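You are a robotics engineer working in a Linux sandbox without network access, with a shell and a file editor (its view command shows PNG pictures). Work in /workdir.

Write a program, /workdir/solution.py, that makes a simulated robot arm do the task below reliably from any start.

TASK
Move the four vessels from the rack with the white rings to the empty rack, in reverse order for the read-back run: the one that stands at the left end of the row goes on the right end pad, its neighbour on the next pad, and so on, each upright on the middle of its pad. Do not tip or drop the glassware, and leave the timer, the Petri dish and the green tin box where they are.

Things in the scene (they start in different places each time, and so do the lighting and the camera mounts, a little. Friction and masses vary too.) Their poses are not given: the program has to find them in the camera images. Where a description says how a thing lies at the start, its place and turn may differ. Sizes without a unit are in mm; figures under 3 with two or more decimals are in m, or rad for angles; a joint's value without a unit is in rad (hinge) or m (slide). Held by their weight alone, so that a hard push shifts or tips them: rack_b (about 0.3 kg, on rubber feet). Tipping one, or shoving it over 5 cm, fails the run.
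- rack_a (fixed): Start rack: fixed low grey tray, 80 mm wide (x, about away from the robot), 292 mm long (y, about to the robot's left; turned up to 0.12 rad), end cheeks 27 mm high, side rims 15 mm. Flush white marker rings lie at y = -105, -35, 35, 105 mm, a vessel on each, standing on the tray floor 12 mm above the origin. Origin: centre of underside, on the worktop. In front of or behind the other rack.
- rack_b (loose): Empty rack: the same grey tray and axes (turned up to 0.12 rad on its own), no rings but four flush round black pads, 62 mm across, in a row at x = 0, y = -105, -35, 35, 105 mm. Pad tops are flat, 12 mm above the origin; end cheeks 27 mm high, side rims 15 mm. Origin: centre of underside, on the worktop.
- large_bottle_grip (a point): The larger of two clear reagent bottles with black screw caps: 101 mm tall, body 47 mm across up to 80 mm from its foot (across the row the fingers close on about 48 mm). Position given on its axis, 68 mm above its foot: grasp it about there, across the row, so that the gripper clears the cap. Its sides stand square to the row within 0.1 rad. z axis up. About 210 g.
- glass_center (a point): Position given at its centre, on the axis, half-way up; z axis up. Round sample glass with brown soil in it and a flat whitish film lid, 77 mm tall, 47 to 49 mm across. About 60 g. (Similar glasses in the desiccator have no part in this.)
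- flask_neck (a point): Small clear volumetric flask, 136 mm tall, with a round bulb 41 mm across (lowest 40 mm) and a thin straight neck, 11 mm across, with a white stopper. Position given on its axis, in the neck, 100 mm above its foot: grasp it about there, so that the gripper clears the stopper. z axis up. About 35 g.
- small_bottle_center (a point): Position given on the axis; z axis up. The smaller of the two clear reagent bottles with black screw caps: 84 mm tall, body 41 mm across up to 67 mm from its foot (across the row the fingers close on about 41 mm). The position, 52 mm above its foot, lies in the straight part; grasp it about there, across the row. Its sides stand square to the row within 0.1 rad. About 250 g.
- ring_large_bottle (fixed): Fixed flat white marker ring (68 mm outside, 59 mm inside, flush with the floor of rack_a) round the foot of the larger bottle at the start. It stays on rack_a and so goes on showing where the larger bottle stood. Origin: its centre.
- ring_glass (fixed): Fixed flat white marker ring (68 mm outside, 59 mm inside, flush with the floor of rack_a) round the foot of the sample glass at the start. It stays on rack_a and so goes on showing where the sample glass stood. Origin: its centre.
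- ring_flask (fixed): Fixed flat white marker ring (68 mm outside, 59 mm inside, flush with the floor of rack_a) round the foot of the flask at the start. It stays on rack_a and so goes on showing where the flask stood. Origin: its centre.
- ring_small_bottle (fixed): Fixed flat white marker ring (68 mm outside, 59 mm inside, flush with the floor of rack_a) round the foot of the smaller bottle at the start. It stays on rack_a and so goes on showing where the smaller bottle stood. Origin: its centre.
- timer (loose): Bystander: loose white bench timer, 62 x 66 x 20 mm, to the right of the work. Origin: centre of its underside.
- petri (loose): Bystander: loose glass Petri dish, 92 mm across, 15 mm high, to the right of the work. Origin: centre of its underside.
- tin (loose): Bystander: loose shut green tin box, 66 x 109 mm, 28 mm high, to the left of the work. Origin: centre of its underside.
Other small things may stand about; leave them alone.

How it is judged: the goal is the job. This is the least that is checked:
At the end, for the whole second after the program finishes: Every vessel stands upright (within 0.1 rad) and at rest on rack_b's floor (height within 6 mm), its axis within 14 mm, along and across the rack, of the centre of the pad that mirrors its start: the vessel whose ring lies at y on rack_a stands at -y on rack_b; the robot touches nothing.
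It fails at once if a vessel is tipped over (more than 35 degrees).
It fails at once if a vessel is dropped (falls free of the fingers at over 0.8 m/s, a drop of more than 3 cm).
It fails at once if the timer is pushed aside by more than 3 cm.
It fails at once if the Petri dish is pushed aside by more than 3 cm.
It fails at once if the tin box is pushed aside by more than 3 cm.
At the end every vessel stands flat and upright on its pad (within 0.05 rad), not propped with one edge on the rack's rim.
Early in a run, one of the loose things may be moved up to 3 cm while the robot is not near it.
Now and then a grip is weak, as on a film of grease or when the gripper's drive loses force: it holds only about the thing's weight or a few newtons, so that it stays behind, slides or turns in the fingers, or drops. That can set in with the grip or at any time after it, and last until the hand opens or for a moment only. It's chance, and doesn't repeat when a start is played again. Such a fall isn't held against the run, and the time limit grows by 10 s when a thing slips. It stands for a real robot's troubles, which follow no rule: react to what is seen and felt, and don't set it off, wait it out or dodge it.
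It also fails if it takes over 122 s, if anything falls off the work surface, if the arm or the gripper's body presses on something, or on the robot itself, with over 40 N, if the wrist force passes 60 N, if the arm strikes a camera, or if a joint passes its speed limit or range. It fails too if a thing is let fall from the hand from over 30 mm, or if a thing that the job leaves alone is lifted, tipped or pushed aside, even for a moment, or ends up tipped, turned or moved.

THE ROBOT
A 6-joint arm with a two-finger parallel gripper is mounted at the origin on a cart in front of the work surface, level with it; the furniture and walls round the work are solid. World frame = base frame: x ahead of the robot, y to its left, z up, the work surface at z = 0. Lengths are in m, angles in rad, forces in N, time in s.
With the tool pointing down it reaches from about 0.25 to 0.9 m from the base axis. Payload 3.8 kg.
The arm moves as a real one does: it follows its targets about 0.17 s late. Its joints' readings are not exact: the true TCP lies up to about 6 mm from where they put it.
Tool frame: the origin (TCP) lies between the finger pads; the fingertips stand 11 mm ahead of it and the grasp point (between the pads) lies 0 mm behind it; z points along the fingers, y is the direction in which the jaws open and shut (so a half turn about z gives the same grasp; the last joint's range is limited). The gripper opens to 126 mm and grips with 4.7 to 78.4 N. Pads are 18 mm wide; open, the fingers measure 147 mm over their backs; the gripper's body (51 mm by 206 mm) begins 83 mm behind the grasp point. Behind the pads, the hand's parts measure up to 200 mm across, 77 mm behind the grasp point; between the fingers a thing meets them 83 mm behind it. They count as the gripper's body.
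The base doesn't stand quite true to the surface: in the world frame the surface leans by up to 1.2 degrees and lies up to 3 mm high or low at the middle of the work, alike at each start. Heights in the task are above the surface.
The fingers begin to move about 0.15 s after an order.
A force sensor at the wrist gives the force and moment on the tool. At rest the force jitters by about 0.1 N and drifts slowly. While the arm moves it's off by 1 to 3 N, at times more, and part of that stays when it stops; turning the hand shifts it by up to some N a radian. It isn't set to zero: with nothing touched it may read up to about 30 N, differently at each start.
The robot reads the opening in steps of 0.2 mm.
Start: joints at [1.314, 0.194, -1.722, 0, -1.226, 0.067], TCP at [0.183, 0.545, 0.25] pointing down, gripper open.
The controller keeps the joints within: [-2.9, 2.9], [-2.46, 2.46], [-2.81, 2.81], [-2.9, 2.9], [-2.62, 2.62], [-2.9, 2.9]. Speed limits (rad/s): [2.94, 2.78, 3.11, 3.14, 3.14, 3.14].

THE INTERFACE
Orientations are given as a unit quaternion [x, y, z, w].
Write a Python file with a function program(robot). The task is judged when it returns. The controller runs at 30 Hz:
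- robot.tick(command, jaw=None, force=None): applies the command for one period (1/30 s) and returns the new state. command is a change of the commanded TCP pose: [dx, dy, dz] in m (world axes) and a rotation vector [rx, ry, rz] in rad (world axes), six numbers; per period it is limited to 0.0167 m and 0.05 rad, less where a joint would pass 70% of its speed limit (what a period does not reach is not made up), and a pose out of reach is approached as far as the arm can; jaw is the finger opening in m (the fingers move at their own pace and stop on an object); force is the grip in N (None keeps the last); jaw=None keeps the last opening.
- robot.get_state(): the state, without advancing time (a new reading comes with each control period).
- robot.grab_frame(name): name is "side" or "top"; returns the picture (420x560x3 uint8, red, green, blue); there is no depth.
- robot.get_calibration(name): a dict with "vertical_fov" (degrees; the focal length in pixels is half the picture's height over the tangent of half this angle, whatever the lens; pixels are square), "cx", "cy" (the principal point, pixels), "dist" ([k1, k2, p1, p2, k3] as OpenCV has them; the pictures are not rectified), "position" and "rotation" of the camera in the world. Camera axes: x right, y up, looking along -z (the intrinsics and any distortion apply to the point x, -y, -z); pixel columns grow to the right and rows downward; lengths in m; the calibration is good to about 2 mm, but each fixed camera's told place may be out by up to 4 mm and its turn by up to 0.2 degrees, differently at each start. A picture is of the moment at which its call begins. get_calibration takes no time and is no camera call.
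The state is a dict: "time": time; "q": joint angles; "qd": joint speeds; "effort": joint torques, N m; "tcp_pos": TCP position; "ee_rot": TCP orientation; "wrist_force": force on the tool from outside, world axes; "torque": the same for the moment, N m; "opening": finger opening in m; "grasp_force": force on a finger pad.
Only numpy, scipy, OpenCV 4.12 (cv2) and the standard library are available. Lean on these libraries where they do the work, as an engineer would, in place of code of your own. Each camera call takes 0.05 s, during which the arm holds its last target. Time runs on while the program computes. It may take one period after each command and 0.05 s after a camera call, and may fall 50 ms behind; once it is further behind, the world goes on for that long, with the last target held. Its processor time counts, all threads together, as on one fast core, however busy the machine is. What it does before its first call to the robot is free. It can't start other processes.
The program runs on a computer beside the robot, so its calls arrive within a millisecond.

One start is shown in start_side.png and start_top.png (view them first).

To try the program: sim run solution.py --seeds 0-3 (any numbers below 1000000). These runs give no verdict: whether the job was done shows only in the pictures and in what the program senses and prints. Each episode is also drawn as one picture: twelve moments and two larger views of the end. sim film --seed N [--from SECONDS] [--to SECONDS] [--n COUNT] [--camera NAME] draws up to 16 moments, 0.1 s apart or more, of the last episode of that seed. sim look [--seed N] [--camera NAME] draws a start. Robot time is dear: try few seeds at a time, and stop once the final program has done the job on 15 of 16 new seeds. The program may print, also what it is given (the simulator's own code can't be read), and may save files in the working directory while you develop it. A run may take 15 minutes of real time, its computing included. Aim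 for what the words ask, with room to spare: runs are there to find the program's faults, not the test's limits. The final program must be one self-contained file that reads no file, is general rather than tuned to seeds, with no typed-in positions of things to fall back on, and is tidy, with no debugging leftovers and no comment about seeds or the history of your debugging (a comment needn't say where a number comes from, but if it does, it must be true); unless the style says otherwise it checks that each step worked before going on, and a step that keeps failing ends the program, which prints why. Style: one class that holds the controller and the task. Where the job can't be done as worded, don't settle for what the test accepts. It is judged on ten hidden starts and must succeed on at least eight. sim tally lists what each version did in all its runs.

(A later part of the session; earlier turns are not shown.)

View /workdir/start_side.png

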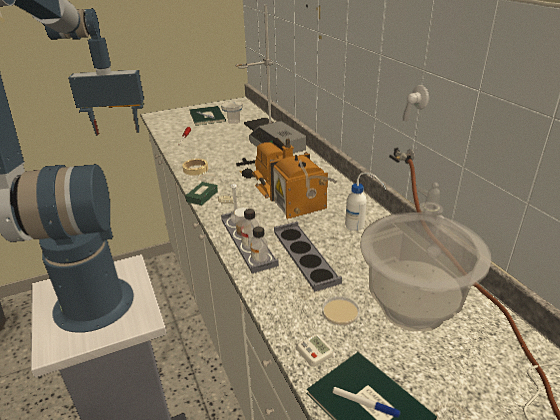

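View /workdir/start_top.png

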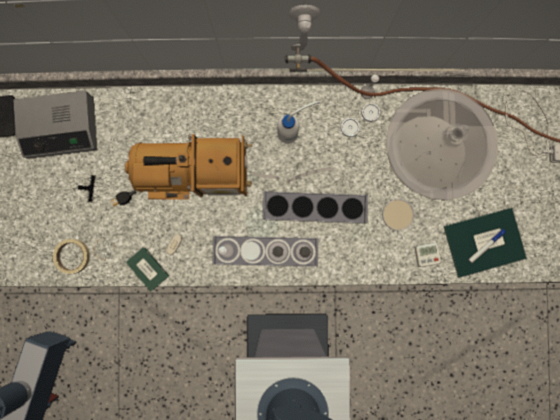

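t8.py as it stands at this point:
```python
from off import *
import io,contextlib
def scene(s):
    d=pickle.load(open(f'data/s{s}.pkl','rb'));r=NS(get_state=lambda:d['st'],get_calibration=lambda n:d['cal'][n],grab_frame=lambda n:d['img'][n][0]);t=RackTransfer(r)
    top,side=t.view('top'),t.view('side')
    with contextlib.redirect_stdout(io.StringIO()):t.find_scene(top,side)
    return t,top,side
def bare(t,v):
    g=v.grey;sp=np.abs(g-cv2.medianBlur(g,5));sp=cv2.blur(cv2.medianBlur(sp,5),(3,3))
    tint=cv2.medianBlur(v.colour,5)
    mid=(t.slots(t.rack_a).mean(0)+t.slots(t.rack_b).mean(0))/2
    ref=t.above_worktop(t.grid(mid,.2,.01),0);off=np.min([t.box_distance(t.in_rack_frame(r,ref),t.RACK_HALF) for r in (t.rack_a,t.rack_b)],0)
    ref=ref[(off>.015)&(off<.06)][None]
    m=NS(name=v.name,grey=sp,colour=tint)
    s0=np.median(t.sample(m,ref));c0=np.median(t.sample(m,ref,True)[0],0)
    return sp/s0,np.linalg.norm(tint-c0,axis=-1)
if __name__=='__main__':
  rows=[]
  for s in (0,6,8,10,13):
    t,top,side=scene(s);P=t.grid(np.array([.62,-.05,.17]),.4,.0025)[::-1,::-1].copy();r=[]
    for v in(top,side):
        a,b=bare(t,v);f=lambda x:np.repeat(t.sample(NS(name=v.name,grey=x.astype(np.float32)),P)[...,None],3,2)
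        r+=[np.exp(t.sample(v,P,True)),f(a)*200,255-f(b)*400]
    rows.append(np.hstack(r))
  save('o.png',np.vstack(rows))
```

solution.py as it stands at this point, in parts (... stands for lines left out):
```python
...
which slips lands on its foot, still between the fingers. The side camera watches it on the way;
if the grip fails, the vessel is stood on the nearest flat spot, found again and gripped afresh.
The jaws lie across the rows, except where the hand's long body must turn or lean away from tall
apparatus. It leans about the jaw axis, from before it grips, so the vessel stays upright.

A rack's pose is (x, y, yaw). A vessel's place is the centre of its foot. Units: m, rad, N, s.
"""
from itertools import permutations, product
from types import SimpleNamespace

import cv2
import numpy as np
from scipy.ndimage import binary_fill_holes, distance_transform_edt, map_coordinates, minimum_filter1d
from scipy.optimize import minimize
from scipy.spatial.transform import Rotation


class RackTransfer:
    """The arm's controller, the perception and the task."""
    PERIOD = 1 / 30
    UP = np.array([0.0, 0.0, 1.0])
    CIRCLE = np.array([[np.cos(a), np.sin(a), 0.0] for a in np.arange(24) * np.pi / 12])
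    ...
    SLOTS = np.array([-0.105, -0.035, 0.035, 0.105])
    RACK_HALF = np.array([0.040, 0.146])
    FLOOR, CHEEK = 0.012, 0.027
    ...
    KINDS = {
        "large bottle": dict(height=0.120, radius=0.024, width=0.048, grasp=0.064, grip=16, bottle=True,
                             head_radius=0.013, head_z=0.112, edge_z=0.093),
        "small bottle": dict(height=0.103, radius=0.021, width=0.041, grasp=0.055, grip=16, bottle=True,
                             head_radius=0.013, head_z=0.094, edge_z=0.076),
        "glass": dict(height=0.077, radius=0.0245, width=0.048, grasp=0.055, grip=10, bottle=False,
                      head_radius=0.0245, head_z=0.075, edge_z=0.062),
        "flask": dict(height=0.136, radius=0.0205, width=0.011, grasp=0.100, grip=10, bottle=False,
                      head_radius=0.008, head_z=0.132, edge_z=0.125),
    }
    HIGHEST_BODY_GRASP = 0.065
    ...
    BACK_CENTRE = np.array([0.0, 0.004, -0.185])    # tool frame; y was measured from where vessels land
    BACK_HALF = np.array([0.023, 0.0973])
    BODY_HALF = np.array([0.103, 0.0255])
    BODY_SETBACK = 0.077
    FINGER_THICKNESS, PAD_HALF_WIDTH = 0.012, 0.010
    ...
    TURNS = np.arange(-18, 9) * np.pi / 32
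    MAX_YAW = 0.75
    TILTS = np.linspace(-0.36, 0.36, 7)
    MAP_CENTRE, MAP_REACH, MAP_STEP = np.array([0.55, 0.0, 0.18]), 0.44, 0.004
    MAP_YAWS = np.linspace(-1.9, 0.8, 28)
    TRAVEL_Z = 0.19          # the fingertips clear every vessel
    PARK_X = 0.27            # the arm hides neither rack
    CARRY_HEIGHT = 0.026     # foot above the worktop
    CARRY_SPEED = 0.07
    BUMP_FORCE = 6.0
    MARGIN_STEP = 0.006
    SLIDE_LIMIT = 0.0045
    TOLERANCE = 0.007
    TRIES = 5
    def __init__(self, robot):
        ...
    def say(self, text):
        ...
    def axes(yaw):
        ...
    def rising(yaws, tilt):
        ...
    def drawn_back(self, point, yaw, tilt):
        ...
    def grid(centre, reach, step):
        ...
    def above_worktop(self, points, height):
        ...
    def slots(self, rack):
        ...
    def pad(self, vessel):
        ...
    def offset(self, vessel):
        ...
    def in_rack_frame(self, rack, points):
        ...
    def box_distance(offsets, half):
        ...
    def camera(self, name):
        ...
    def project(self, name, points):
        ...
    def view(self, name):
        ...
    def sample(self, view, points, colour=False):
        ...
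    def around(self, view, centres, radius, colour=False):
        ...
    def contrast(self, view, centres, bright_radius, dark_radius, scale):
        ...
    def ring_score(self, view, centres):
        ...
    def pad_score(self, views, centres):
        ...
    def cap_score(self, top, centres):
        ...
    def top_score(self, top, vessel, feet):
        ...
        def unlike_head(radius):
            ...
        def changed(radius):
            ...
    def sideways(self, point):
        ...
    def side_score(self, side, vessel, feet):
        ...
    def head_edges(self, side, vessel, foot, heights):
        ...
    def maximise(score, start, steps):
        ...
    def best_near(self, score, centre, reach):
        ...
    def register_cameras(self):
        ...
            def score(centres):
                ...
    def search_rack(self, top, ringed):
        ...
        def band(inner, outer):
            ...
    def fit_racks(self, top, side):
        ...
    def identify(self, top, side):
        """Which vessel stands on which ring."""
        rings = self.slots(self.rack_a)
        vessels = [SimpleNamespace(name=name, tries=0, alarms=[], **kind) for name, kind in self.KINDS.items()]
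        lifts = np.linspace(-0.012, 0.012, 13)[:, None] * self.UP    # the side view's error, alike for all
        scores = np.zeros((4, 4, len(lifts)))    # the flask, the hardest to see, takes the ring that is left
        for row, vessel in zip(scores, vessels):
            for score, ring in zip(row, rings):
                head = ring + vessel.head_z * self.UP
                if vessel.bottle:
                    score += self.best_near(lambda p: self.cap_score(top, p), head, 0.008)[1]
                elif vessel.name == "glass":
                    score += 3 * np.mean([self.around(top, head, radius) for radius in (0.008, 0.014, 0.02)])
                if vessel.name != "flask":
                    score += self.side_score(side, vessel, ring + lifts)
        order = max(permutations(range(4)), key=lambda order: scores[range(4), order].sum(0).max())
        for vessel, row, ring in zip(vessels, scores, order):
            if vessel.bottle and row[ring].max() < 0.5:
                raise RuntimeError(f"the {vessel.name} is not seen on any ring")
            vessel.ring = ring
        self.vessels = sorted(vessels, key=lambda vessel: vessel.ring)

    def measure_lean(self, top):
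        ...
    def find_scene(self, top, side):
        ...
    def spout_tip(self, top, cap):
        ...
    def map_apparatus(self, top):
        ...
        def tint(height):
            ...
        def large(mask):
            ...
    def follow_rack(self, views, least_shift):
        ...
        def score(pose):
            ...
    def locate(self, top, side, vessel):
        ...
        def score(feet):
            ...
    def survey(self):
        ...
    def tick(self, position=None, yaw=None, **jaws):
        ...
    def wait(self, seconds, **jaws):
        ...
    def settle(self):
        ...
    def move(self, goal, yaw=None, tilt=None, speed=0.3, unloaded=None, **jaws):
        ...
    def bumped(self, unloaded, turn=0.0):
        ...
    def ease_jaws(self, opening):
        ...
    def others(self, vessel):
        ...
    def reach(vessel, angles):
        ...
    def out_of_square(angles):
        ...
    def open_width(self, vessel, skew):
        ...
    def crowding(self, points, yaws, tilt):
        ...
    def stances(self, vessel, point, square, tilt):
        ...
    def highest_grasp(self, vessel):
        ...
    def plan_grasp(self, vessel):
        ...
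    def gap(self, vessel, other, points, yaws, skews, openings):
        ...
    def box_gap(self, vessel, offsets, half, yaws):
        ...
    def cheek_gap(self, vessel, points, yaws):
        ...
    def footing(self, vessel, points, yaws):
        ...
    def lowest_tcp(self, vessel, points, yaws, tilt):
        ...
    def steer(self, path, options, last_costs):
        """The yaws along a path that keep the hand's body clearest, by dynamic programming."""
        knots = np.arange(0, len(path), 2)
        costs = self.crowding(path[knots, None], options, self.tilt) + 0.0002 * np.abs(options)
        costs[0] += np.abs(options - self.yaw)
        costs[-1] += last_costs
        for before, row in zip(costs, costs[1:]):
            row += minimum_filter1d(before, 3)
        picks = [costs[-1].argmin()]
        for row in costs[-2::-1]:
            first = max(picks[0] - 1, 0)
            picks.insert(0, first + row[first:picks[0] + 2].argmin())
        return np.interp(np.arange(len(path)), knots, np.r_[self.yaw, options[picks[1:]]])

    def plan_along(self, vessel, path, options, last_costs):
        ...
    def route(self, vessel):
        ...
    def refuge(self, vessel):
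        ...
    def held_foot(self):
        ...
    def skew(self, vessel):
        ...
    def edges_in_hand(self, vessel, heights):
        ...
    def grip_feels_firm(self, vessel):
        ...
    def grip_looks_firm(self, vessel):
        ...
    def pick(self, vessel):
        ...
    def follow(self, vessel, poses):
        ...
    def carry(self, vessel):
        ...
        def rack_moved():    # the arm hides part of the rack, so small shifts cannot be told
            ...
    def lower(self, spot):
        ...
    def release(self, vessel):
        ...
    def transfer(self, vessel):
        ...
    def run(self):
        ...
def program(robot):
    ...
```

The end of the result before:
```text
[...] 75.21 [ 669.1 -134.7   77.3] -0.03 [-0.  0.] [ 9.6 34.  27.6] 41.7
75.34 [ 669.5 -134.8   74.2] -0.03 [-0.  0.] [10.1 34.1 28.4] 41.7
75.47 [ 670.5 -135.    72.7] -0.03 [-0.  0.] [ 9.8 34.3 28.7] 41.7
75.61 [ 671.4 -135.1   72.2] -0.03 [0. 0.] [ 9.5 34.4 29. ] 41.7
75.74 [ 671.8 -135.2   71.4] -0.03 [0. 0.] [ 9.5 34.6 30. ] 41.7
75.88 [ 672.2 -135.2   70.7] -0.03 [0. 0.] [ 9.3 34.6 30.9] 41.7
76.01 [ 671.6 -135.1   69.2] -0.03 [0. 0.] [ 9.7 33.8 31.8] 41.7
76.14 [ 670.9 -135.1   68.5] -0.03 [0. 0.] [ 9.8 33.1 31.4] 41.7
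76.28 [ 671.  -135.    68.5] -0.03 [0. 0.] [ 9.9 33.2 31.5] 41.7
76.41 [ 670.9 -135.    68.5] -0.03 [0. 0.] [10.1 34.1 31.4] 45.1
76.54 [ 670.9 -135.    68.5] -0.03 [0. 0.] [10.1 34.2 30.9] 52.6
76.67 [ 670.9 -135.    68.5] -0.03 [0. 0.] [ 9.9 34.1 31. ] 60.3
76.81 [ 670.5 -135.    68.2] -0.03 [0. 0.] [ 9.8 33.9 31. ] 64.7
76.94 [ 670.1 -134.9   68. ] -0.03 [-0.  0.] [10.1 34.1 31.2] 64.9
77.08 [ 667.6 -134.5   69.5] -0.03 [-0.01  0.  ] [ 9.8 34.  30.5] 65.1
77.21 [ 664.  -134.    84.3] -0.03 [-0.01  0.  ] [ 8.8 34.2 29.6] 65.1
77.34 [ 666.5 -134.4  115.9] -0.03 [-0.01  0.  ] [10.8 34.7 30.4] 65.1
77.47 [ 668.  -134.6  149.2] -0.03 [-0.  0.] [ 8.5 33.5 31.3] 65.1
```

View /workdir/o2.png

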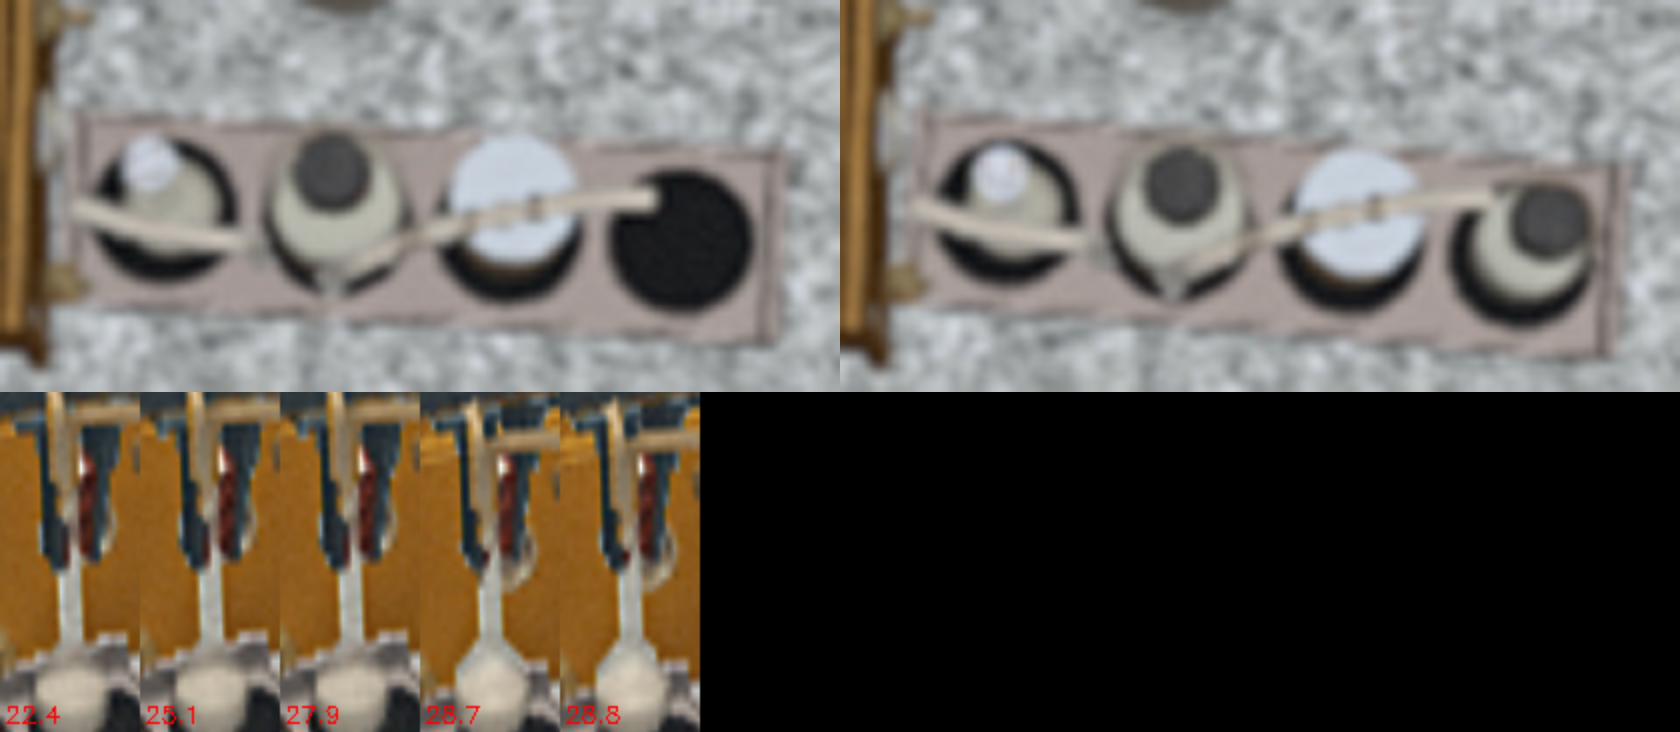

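```bash
cd /workdir && cat > t24.py <<'E'
from t8 import *
rows=[]
for f in ('4650977','4469808','4380519'):
    d,t,view=opened('data/r_%s.pkl'%f)
    with contextlib.redirect_stdout(io.StringIO()):t.find_scene(view(0),view(1))
    b0=t.rack_b.copy();ks=[k for k,(n,st,_) in enumerate(d['frames']) if n=='top' and st['tcp_pos'][0]<.29 and k>1];r=[];print(f,b0*1000,d['b']*1000)
    for k in [0]+ks:
        p=t.maximise(lambda p:t.pad_score([view(k)],t.slots(p)).mean(),d['b'] if k else b0,[.002,.002,.02])[0]
        z=np.arange(-.012,.0121,.0005);s=t.pad_score([view(k+1)],t.slots(p)+z[:,None,None]*t.UP);print('  %.1f'%d['frames'][k][1]['time'],p*1000,z[s.argmax(0)]*1000,s.max(0))
    for k in [0,ks[0],ks[2],ks[-1]]:
        c=t.project('side',t.slots(d['b']).mean(0)).astype(int)
        im=np.exp(view(k+1).colour)[c[1]-55:c[1]+40,c[0]-45:c[0]+45]-12
        r.append(cv2.resize(im,None,fx=5,fy=5,interpolation=cv2.INTER_CUBIC).clip(0,255))
    rows.append(np.hstack(r))
    if f=='4650977':
        for st in d['log']:
            if (21.6<st['time']<22.6 or 24.6<st['time']<25.2 or 27.4<st['time']<28) and round(st['time']*30)%3==0:print('%.2f %.1f %.1f'%(st['time'],st['opening']*1000,st['grasp_force']),np.array(st['wrist_force']).round(1))
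        for st in d['log']:
            if 43<st['time']<45.2 and round(st['time']*30)%2==0:print('%.2f'%(st['time']),np.array(st['tcp_pos'])*1000,np.array(st['wrist_force']).round(1),st['opening'])
save('o2.png',np.vstack(rows))
E
python3 t24.py
```

View /workdir/o2.png

```text
4650977 [675.72 -55.77 -31.84] [671.36 -30.33 -53.45]
  0.0 [676.19 -56.03 -27.23] [-2.5 -0.5  0.5  0. ] [0.59 0.87 0.88 0.84]
  5.2 [673.74 -29.51 -26.16] [8.  7.5 5.  2.5] [0.55 0.73 0.76 0.77]
  18.6 [673.42 -29.49 -20.69] [8.  7.5 5.5 3.5] [0.54 0.75 0.8  0.62]
  35.1 [674.06 -29.54 -28.51] [8.  7.5 5.  3. ] [0.55 0.71 0.74 0.6 ]
  47.6 [674.04 -29.18 -33.43] [6.5 5.5 5.5 2. ] [0.57 0.72 0.42 0.37]
  61.6 [674.09 -29.34 -32.03] [5.  6.  3.5 1.5] [0.56 0.55 0.34 0.38]
  79.4 [671.36 -30.33 -53.45] [0.5 1.5 2.5 1. ] [0.19 0.36 0.35 0.35]
21.69 32.1 0.0 [ 9.9 34.4 30.9]
21.79 26.3 0.0 [ 9.9 34.4 30.8]
21.89 20.4 0.0 [10.  34.3 30.8]
21.99 14.6 0.0 [ 9.7 34.5 30.9]
22.09 10.0 10.0 [ 9.9 34.5 30.8]
22.19 10.0 10.0 [ 9.9 34.6 30.9]
22.29 9.8 3.4 [ 9.8 34.4 31. ]
22.51 9.8 2.1 [ 9.8 34.4 30.8]
24.61 22.3 0.0 [ 9.9 34.4 30.9]
24.71 16.5 0.0 [ 9.9 34.5 30.9]
24.81 10.8 0.0 [ 9.7 34.4 30.8]
24.91 9.8 10.0 [ 9.9 34.4 31.1]
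25.01 9.8 10.0 [10.  34.5 31.1]
25.11 9.8 2.5 [10.1 34.3 31.1]
25.19 9.8 2.3 [10.  34.5 31.1]
27.49 14.6 0.0 [ 9.8 34.3 30.9]
27.59 9.8 10.0 [ 9.9 34.3 31.2]
27.69 9.8 10.0 [10.  34.3 31.2]
27.79 9.8 10.0 [ 9.9 34.3 31.1]
43.08 [671.77   5.52  88.94] [10.1 34.7 28.4] 0.047232
43.14 [673.44   5.46  88.88] [10.3 34.8 28.1] 0.047232
43.26 [673.76   5.46  88.81] [ 9.8 33.9 28.5] 0.047232
43.33 [673.67   5.47  88.81] [ 9.9 34.4 28.7] 0.047232
43.39 [673.65   5.46  88.8 ] [ 9.8 34.2 28.3] 0.047232
43.46 [673.66   5.48  88.8 ] [ 9.8 34.2 28.5] 0.047232
43.52 [673.58   5.44  88.51] [ 9.9 34.4 29. ] 0.047232
43.59 [673.21   5.44  87.42] [10.1 34.3 28.5] 0.047232
43.66 [672.86   5.42  85.93] [ 9.1 33.9 28.8] 0.047232
43.73 [673.78   5.46  84.53] [ 9.9 34.  28. ] 0.047232
43.79 [674.39   5.5   83.57] [10.1 34.3 28.4] 0.047232
43.86 [674.87   5.53  83.02] [ 9.7 34.2 28.3] 0.047232
43.92 [675.31   5.55  82.68] [ 9.8 34.5 28.5] 0.047232
43.99 [675.66   5.58  82.38] [ 9.7 34.4 28.3] 0.047232
44.06 [675.94   5.61  82.08] [ 9.8 34.8 29.8] 0.047232
44.12 [675.72   5.57  81.45] [ 9.8 34.4 31.6] 0.047232
44.19 [675.39   5.55  80.76] [ 9.9 33.7 33.4] 0.047232
44.26 [675.07   5.52  80.38] [10.  33.2 33.5] 0.047232
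44.33 [675.01   5.51  80.33] [10.2 33.3 33.5] 0.047232
44.39 [675.01   5.52  80.32] [10.4 33.4 33.5] 0.047232
44.46 [675.     5.52  80.33] [10.4 33.4 33.4] 0.047232
44.52 [674.93   5.54  80.27] [ 9.6 35.2 30.3] 0.047808
44.59 [674.57   5.51  80.01] [ 9.8 34.3 31.1] 0.050688000000000004
44.66 [674.21   5.49  79.76] [10.1 34.1 31. ] 0.054144000000000005
44.73 [674.13   5.47  79.71] [ 9.7 34.3 30.9] 0.057984
44.79 [674.15   5.47  79.71] [10.  34.3 30.9] 0.061632
44.86 [674.12   5.48  79.69] [ 9.9 34.2 30.9] 0.065472
44.92 [674.13   5.48  79.7 ] [ 9.7 34.2 30.9] 0.069312
44.99 [673.83   5.46  79.7 ] [ 9.7 34.4 30.7] 0.071424
45.06 [673.51   5.43  79.71] [ 9.8 34.4 30.9] 0.071808
45.12 [673.45   5.44  79.71] [10.  34.3 31. ] 0.07200000000000001
45.19 [673.22   5.42  79.72] [10.2 34.2 30.8] 0.07200000000000001
4469808 [648.04 -54.41 -37.03] [669.1  -38.9  -29.21]
  0.0 [648.91 -54.88 -38.88] [-0.5  0.5  0.  -0.5] [0.56 0.84 0.83 0.79]
  5.0 [669.1  -38.9  -29.21] [5.  4.5 2.5 0.5] [0.53 0.73 0.76 0.76]
  18.2 [668.83 -38.78 -24.34] [4.5 4.5 2.5 1. ] [0.51 0.74 0.8  0.59]
  29.4 [669.1  -38.9  -29.21] [5.  4.5 2.5 1.5] [0.53 0.74 0.76 0.58]
  42.5 [669.23 -38.79 -33.19] [3.  3.  3.  0.5] [0.48 0.71 0.41 0.33]
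  57.7 [669.   -38.78 -37.08] [0.  1.5 0.  0. ] [0.48 0.45 0.3  0.33]
  75.1 [669.3  -38.87 -32.51] [10.   3.  -0.5  0. ] [0.21 0.38 0.27 0.33]
4380519 [683.51 -75.79 -15.61] [704.61 -74.1  -12.22]
  0.0 [683.64 -75.8   -8.57] [-2.5  0.   0.   0. ] [0.4  0.85 0.82 0.78]
  5.0 [704.63 -74.03 -12.37] [-0.5  0.  -0.5  0. ] [0.33 0.65 0.83 0.8 ]
  21.0 [704.39 -74.03 -10.35] [ 0.   0.  -0.5  1. ] [0.33 0.64 0.83 0.44]
  34.8 [704.85 -73.86 -13.08] [-1.  -0.5  0.   1. ] [0.33 0.63 0.56 0.32]
  48.5 [704.96 -74.04 -15.03] [-0.5  0.5  0.5  1. ] [0.34 0.47 0.5  0.32]
  65.4 [705.46 -73.94  -9.21] [0.5 0.  0.5 0.5] [0.28 0.41 0.49 0.32]
```

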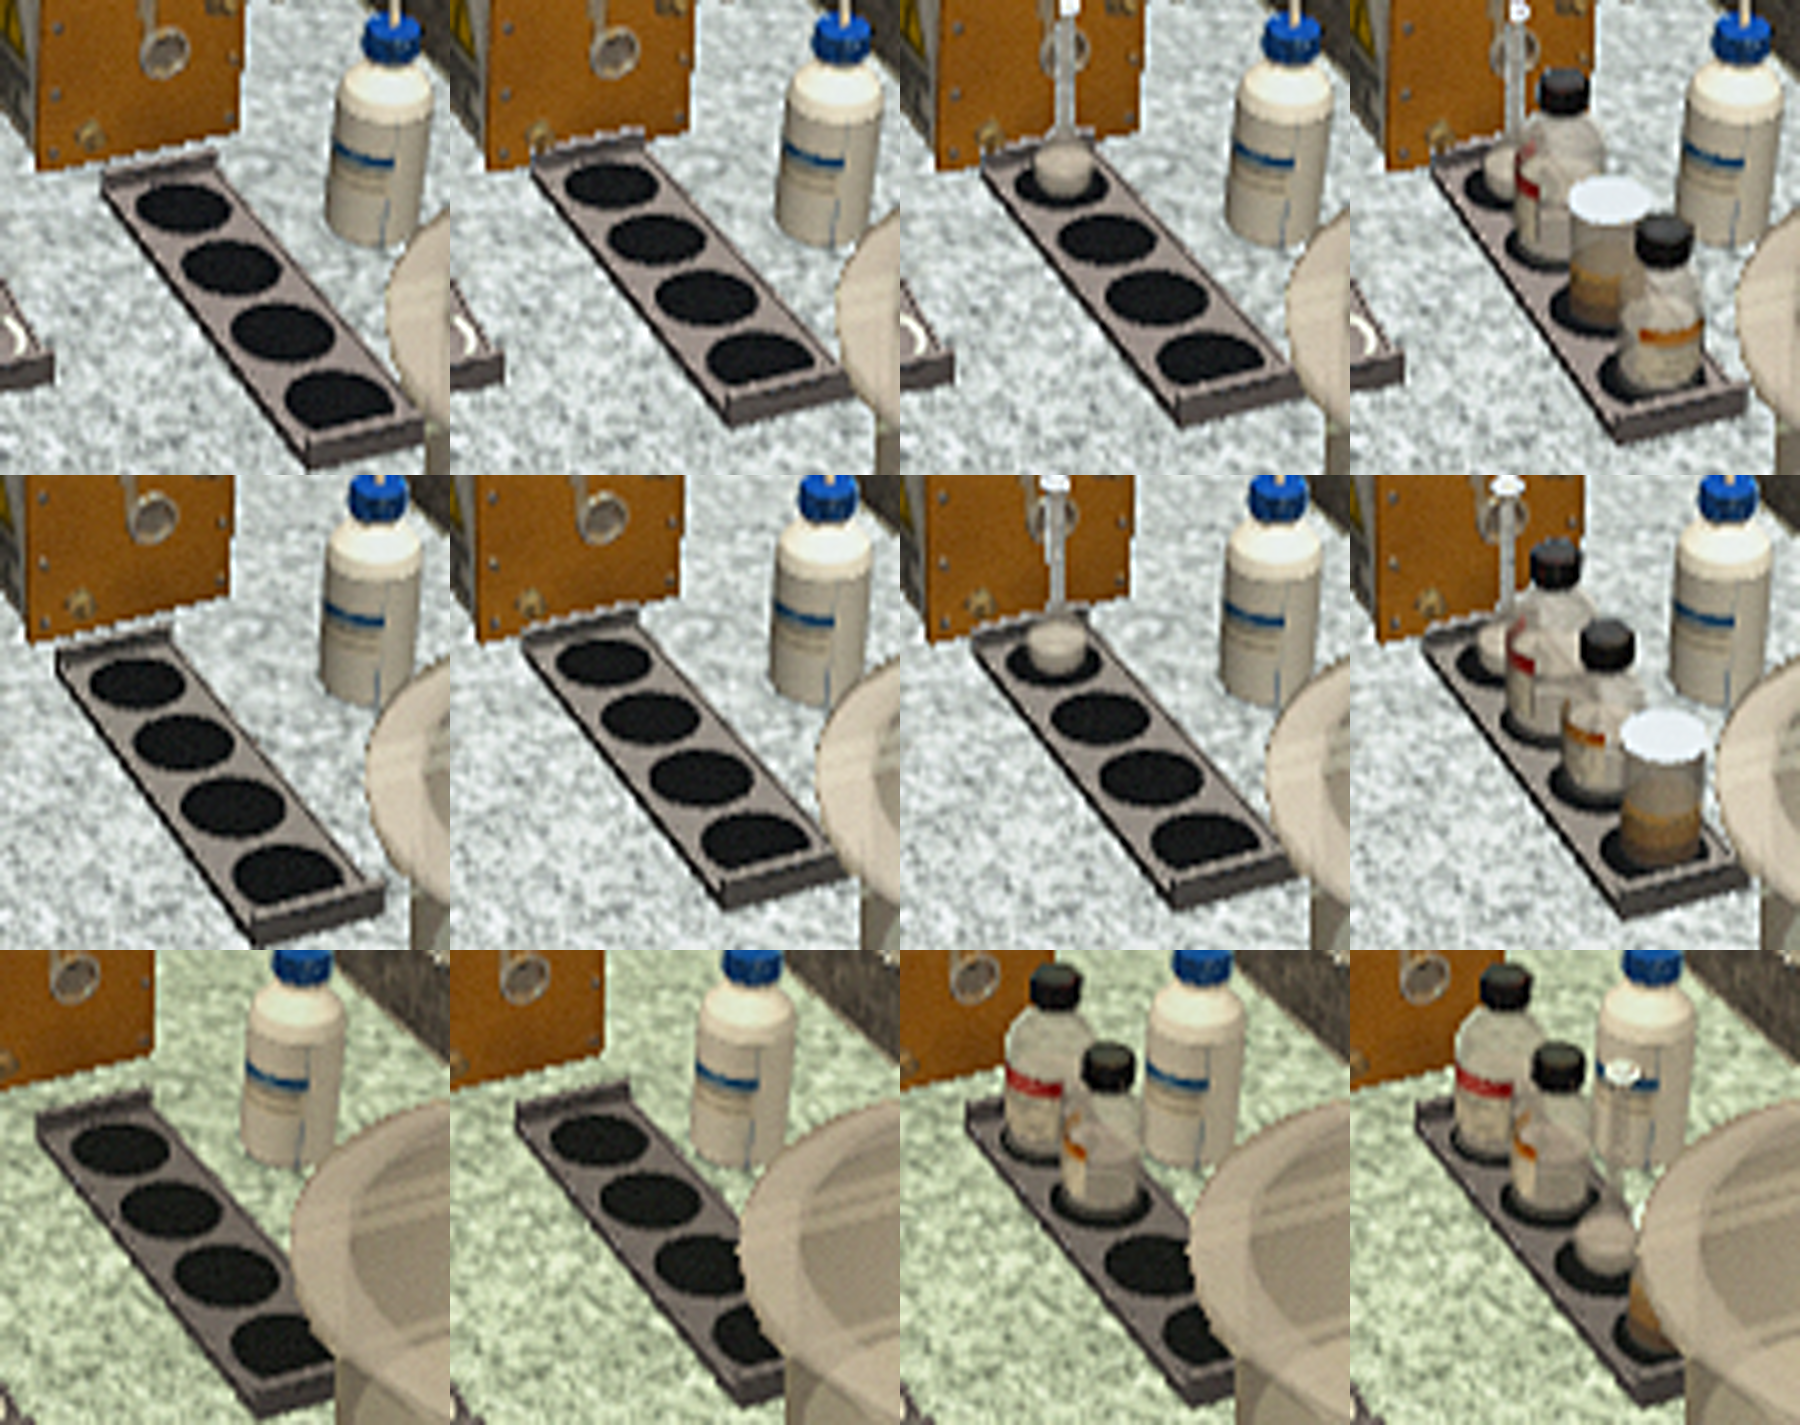

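```bash
cd /workdir && sim run solution.py --seeds 300-307 2>&1 | tail -120
```

```text
seed 300: ran (62.69 s, 0.38 s of it while the program computed)
  peaks (forces smoothed over 0.04 s; joint_speed as a share of its limit): {'wrist_N': 16.65, 'joint_speed': 0.42}
  printed:
    [  3.1 s] from right to left: flask, small bottle, glass, large bottle
    [  4.9 s] the rack with the pads has moved 14 mm
    [ 61.3 s] done; distances from the pads' centres: flask 2.7 mm, small bottle 1.8 mm, glass 1.1 mm, large bottle 0.7 mm
seed 301: ran (63.24 s, 0.41 s of it while the program computed)
  peaks (forces smoothed over 0.04 s; joint_speed as a share of its limit): {'wrist_N': 21.23, 'joint_speed': 0.4}
  printed:
    [  3.1 s] from right to left: flask, small bottle, large bottle, glass
    [  5.0 s] the rack with the pads has moved 21 mm
    [ 61.8 s] done; distances from the pads' centres: flask 0.5 mm, small bottle 0.0 mm, large bottle 1.1 mm, glass 2.5 mm
seed 302: ran (61.24 s, 0.34 s of it while the program computed)
  peaks (forces smoothed over 0.04 s; joint_speed as a share of its limit): {'wrist_N': 18.14, 'joint_speed': 0.41}
  printed:
    [  3.2 s] from right to left: small bottle, glass, large bottle, flask
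    [  5.0 s] the rack with the pads has moved 30 mm
    [ 59.8 s] done; distances from the pads' centres: small bottle 3.0 mm, glass 1.1 mm, large bottle 0.7 mm, flask 1.0 mm
seed 303: ran (67.8 s, 0.3 s of it while the program computed)
  peaks (forces smoothed over 0.04 s; joint_speed as a share of its limit): {'wrist_N': 15.44, 'joint_speed': 0.41}
  printed:
    [  3.1 s] from right to left: large bottle, flask, glass, small bottle
    [  4.9 s] the rack with the pads has moved 30 mm
    [ 10.6 s] weak grip on the large bottle: gripping again
    [ 66.4 s] done; distances from the pads' centres: large bottle 1.1 mm, flask 0.0 mm, glass 0.5 mm, small bottle 0.0 mm
seed 304: ran (70.94 s, 0.51 s of it while the program computed)
  peaks (forces smoothed over 0.04 s; joint_speed as a share of its limit): {'wrist_N': 19.51, 'joint_speed': 0.53}
  printed:
    [  3.1 s] from right to left: small bottle, glass, large bottle, flask
    [  4.9 s] the rack with the pads has moved 29 mm
    [ 69.5 s] done; distances from the pads' centres: small bottle 0.7 mm, glass 2.2 mm, large bottle 1.8 mm, flask 2.9 mm
seed 305: ran (64.41 s, 0.41 s of it while the program computed)
  peaks (forces smoothed over 0.04 s; joint_speed as a share of its limit): {'wrist_N': 14.59, 'joint_speed': 0.39}
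  printed:
    [  3.1 s] from right to left: glass, small bottle, flask, large bottle
    [  5.0 s] the rack with the pads has moved 29 mm
    [ 63.0 s] done; distances from the pads' centres: glass 1.5 mm, small bottle 1.1 mm, flask 2.5 mm, large bottle 1.1 mm
seed 306: ran (61.43 s, 0.42 s of it while the program computed)
  peaks (forces smoothed over 0.04 s; joint_speed as a share of its limit): {'wrist_N': 16.79, 'joint_speed': 0.4}
  printed:
    [  3.2 s] from right to left: small bottle, glass, large bottle, flask
    [  5.0 s] the rack with the pads has moved 28 mm
    [ 60.0 s] done; distances from the pads' centres: small bottle 1.6 mm, glass 0.0 mm, large bottle 0.0 mm, flask 0.5 mm
seed 307: ran (62.18 s, 0.27 s of it while the program computed)
  peaks (forces smoothed over 0.04 s; joint_speed as a share of its limit): {'wrist_N': 20.18, 'joint_speed': 0.39}
  printed:
    [  3.2 s] from right to left: glass, large bottle, small bottle, flask
    [  5.0 s] the rack with the pads has moved 30 mm
    [ 60.8 s] done; distances from the pads' centres: glass 1.0 mm, large bottle 0.5 mm, small bottle 2.2 mm, flask 0.5 mm
seed 300 drawn, picture: /workdir/pics/film_92_300.png
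seed 301 drawn, picture: /workdir/pics/film_92_301.png
seed 302 drawn, picture: /workdir/pics/film_92_302.png
seed 303 drawn, picture: /workdir/pics/film_92_303.png
seed 304 drawn, picture: /workdir/pics/film_92_304.png
seed 305 drawn, picture: /workdir/pics/film_92_305.png
seed 306 drawn, picture: /workdir/pics/film_92_306.png
seed 307 drawn, picture: /workdir/pics/film_92_307.png
8 run
```

```bash
cd /workdir && sim run solution.py --seeds 308-315 2>&1 | tail -120; cat > ends.py <<'E'
import cv2,glob,numpy as np,sys
for name,seeds in(('a.png',range(300,308)),('b.png',range(308,316))):
    t=[]
    for s in seeds:
        im=cv2.imread(sorted(glob.glob(f'pics/film_*_{s}.png'))[-1])
        a=im[790:985,140:480];b=im[825:1020,830:1030];f=im[85:170,110:210]
        r=np.hstack([cv2.resize(f,(230,195),interpolation=cv2.INTER_CUBIC),a,b]);r=cv2.resize(r,None,fx=1.3,fy=1.3,interpolation=cv2.INTER_CUBIC);cv2.putText(r,str(s),(4,20),0,.7,(0,0,255),2);t.append(r)
    cv2.imwrite(name,np.vstack([np.hstack(t[k:k+2]) for k in range(0,8,2)]))
E
python3 ends.py; sim tally | tail -8
```

```text
seed 308: ran (66.68 s, 0.52 s of it while the program computed)
  peaks (forces smoothed over 0.04 s; joint_speed as a share of its limit): {'wrist_N': 16.01, 'joint_speed': 0.41}
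  printed:
    [  3.1 s] from right to left: small bottle, flask, large bottle, glass
    [  5.0 s] the rack with the pads has moved 20 mm
    [ 65.3 s] done; distances from the pads' centres: small bottle 3.0 mm, flask 0.7 mm, large bottle 0.0 mm, glass 0.0 mm
seed 309: ran (63.46 s, 0.33 s of it while the program computed)
  peaks (forces smoothed over 0.04 s; joint_speed as a share of its limit): {'wrist_N': 19.62, 'joint_speed': 0.38}
  printed:
    [  3.1 s] from right to left: small bottle, flask, large bottle, glass
    [  5.1 s] the rack with the pads has moved 21 mm
    [ 62.1 s] done; distances from the pads' centres: small bottle 1.6 mm, flask 2.5 mm, large bottle 1.6 mm, glass 2.0 mm
seed 310: ran (63.43 s, 0.16 s of it while the program computed)
  peaks (forces smoothed over 0.04 s; joint_speed as a share of its limit): {'wrist_N': 19.64, 'joint_speed': 0.4}
  printed:
    [  3.0 s] from right to left: flask, small bottle, glass, large bottle
    [  4.8 s] the rack with the pads has moved 19 mm
    [ 62.0 s] done; distances from the pads' centres: flask 1.6 mm, small bottle 0.5 mm, glass 1.4 mm, large bottle 3.0 mm
seed 311: ran (80.3 s, 0.57 s of it while the program computed)
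  peaks (forces smoothed over 0.04 s; joint_speed as a share of its limit): {'wrist_N': 20.37, 'joint_speed': 0.39}
  printed:
    [  3.2 s] from right to left: small bottle, large bottle, glass, flask
    [  5.1 s] the rack with the pads has moved 23 mm
    [ 54.3 s] weak grip on the flask: gripping again
    [ 59.5 s] weak grip while carrying the flask
    [ 78.9 s] done; distances from the pads' centres: small bottle 0.5 mm, large bottle 1.8 mm, glass 1.8 mm, flask 2.9 mm
seed 312: ran (61.71 s, 0.42 s of it while the program computed)
  peaks (forces smoothed over 0.04 s; joint_speed as a share of its limit): {'wrist_N': 5.81, 'joint_speed': 0.4}
  printed:
    [  3.1 s] from right to left: small bottle, large bottle, glass, flask
    [  4.9 s] the rack with the pads has moved 28 mm
    [ 60.3 s] done; distances from the pads' centres: small bottle 5.1 mm, large bottle 5.1 mm, glass 2.8 mm, flask 2.1 mm
seed 313: ran (63.12 s, 0.52 s of it while the program computed)
  peaks (forces smoothed over 0.04 s; joint_speed as a share of its limit): {'wrist_N': 21.75, 'joint_speed': 0.4}
  printed:
    [  3.1 s] from right to left: small bottle, large bottle, flask, glass
    [  5.0 s] the rack with the pads has moved 17 mm
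    [ 61.7 s] done; distances from the pads' centres: small bottle 1.1 mm, large bottle 0.7 mm, flask 2.8 mm, glass 2.5 mm
seed 314: ran (68.24 s, 0.41 s of it while the program computed)
  peaks (forces smoothed over 0.04 s; joint_speed as a share of its limit): {'wrist_N': 18.41, 'joint_speed': 0.41}
  printed:
    [  3.0 s] from right to left: flask, glass, large bottle, small bottle
    [  4.8 s] the rack with the pads has moved 18 mm
    [ 66.8 s] done; distances from the pads' centres: flask 1.8 mm, glass 2.1 mm, large bottle 1.6 mm, small bottle 1.6 mm
seed 315: ran (67.97 s, 0.38 s of it while the program computed)
  peaks (forces smoothed over 0.04 s; joint_speed as a share of its limit): {'wrist_N': 18.07, 'joint_speed': 0.39}
  printed:
    [  3.1 s] from right to left: small bottle, large bottle, flask, glass
    [  5.0 s] the rack with the pads has moved 26 mm
    [  9.9 s] weak grip on the small bottle: gripping again
    [ 66.6 s] done; distances from the pads' centres: small bottle 0.5 mm, large bottle 0.0 mm, flask 1.0 mm, glass 0.5 mm
seed 308 drawn, picture: /workdir/pics/film_100_308.png
seed 309 drawn, picture: /workdir/pics/film_100_309.png
seed 310 drawn, picture: /workdir/pics/film_100_310.png
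seed 311 drawn, picture: /workdir/pics/film_100_311.png
seed 312 drawn, picture: /workdir/pics/film_100_312.png
seed 313 drawn, picture: /workdir/pics/film_100_313.png
seed 314 drawn, picture: /workdir/pics/film_100_314.png
seed 315 drawn, picture: /workdir/pics/film_100_315.png
8 run
version 13, dev.py: 2 runs, on seeds 4,10; peak wrist force 13 N, highest fall 0 mm, largest shift of a thing to be left alone 0 mm
version 14, dev.py: 3 runs, on seeds 102,104,107; peak wrist force 31 N, highest fall 0 mm, largest shift of a thing to be left alone 0 mm
version 15, dev.py: 4 runs, on seeds 8,13,15,107; peak wrist force 19 N, highest fall 0 mm, largest shift of a thing to be left alone 0 mm
version 16, dev.py: 1 runs, on seeds 3; peak wrist force 18 N, highest fall 0 mm, largest shift of a thing to be left alone 0 mm
version 17, solution.py: 8 runs, on seeds 200-207; peak wrist force 34 N, highest fall 0 mm, largest shift of a thing to be left alone 0 mm
version 18, dev.py: 3 runs, on seeds 200,203,205; peak wrist force 34 N, highest fall 0 mm, largest shift of a thing to be left alone 0 mm
version 19, dev.py: 2 runs, on seeds 200,203; peak wrist force 20 N, highest fall 0 mm, largest shift of a thing to be left alone 0 mm
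version 20, solution.py as it stands: 16 runs, on seeds 300-315; peak wrist force 22 N, highest fall 0 mm, largest shift of a thing to be left alone 0 mm
```

View /workdir/a.png

View /workdir/b.png

```bash
cd /workdir && grep -n -i -E 'seed|debug|pickle|open\(|todo' solution.py; python3 - <<'E'
import re
s=open('solution.py').read()
for n in set(re.findall(r'def (\w+)',s))|set(re.findall(r'^    ([A-Z_]+)\b',s,re.M))|{'permutations','product','minimize','minimum_filter1d'}:
    if len(re.findall(r'\b%s\b'%n,s))<2:print('unused',n)
print(len(s.splitlines()))
E
```

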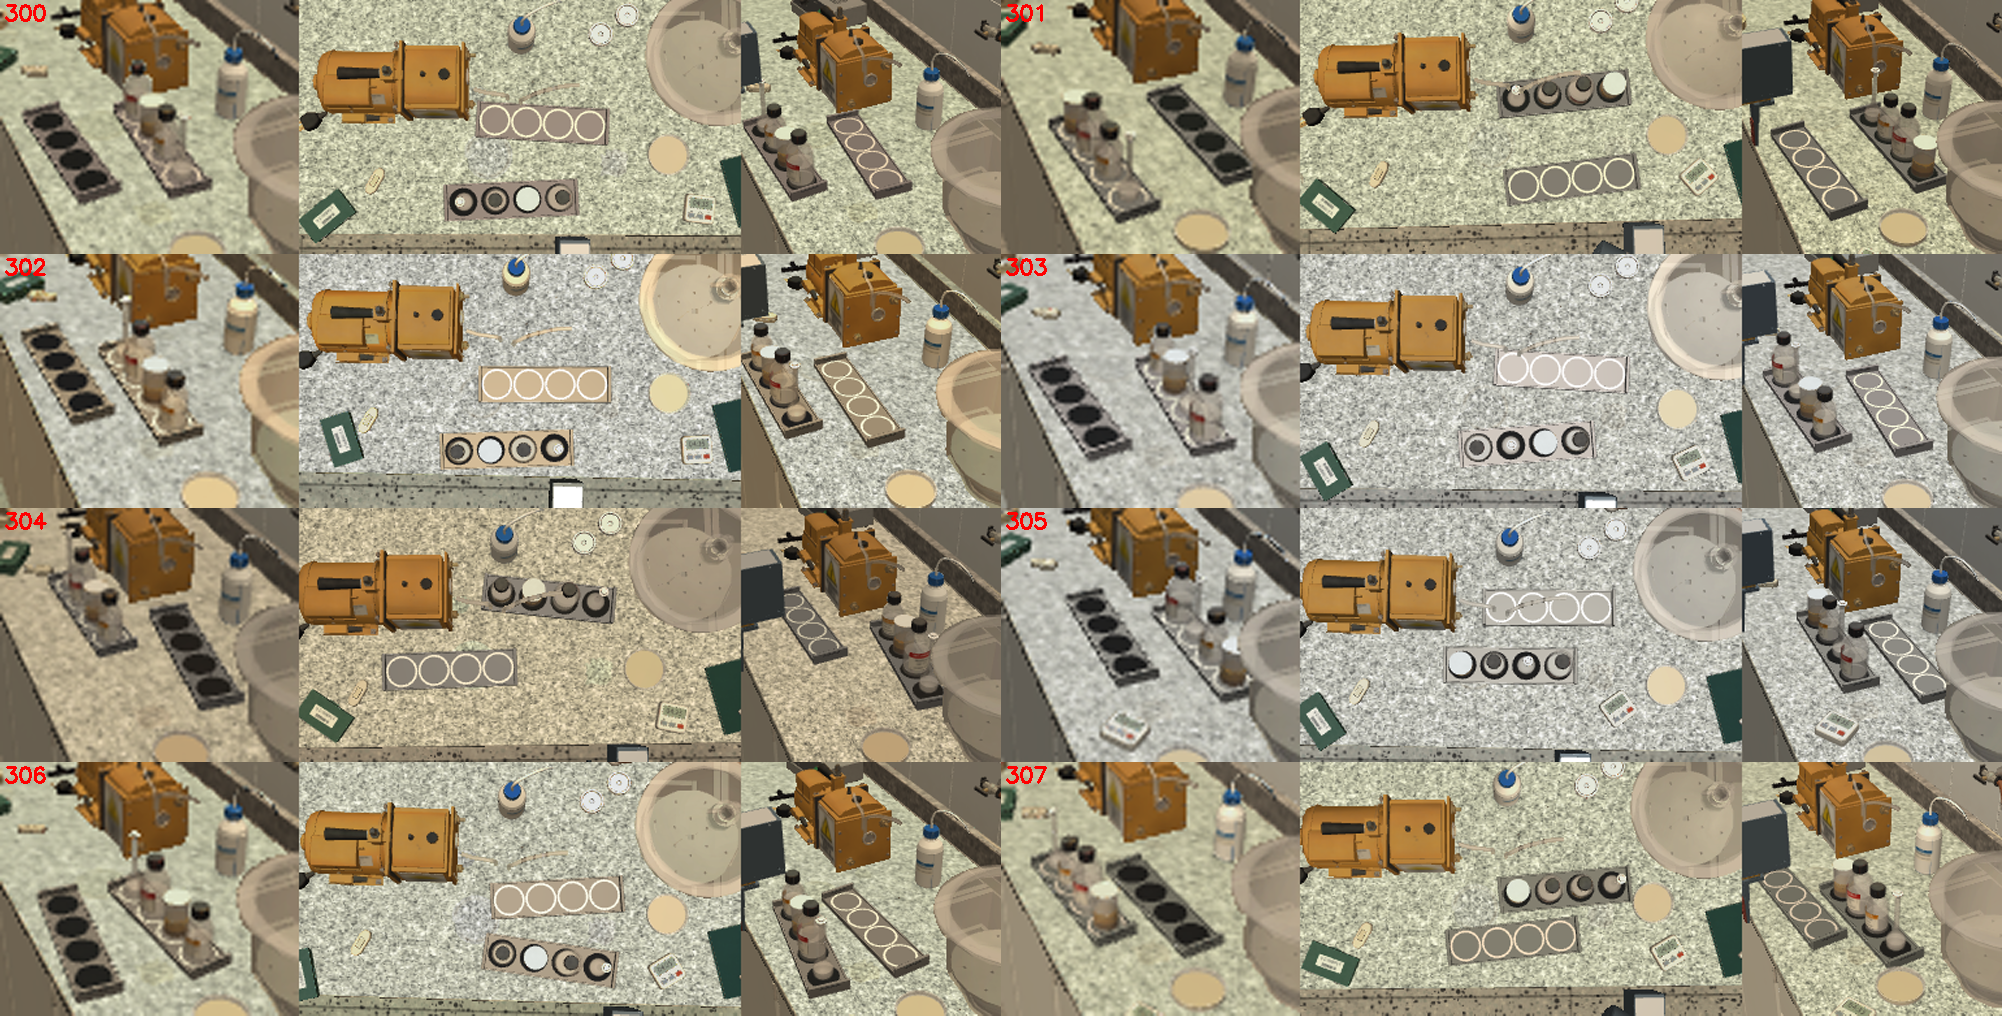

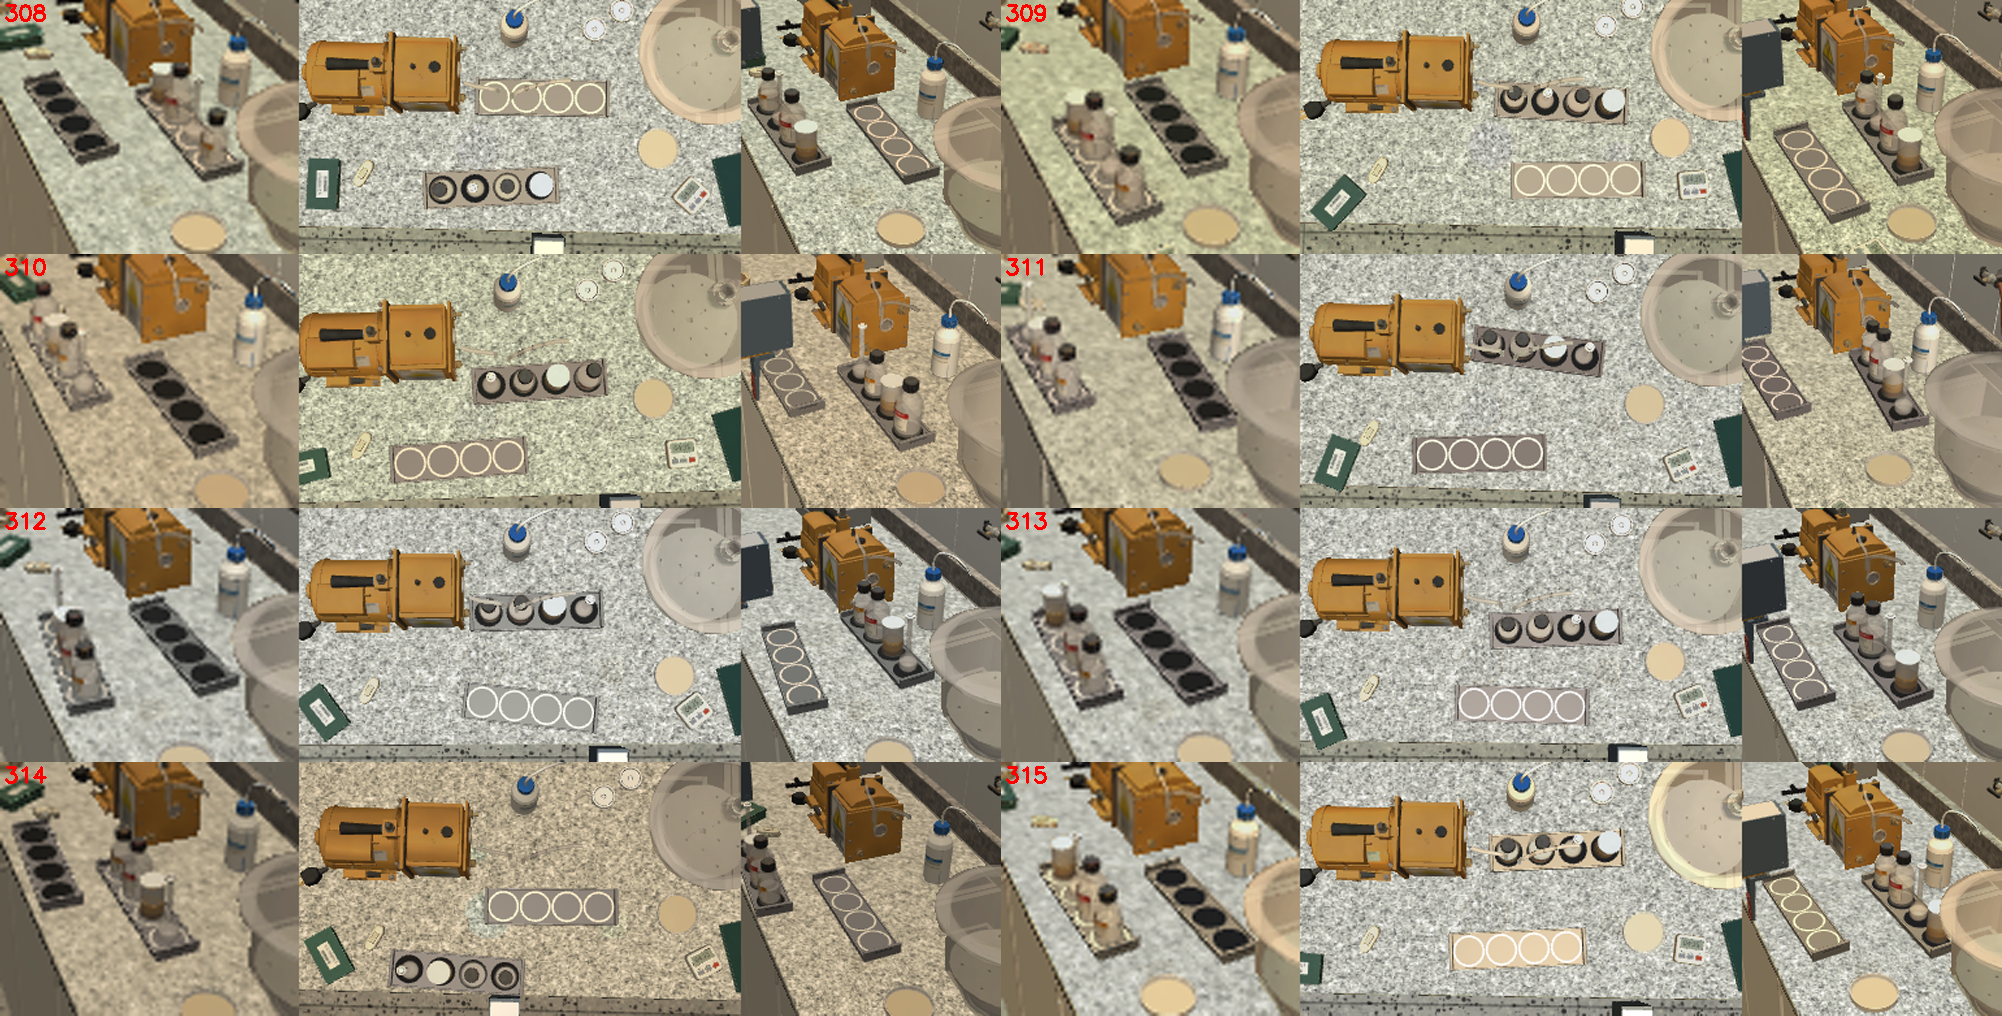

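```text
unused program
unused __init__
851
```

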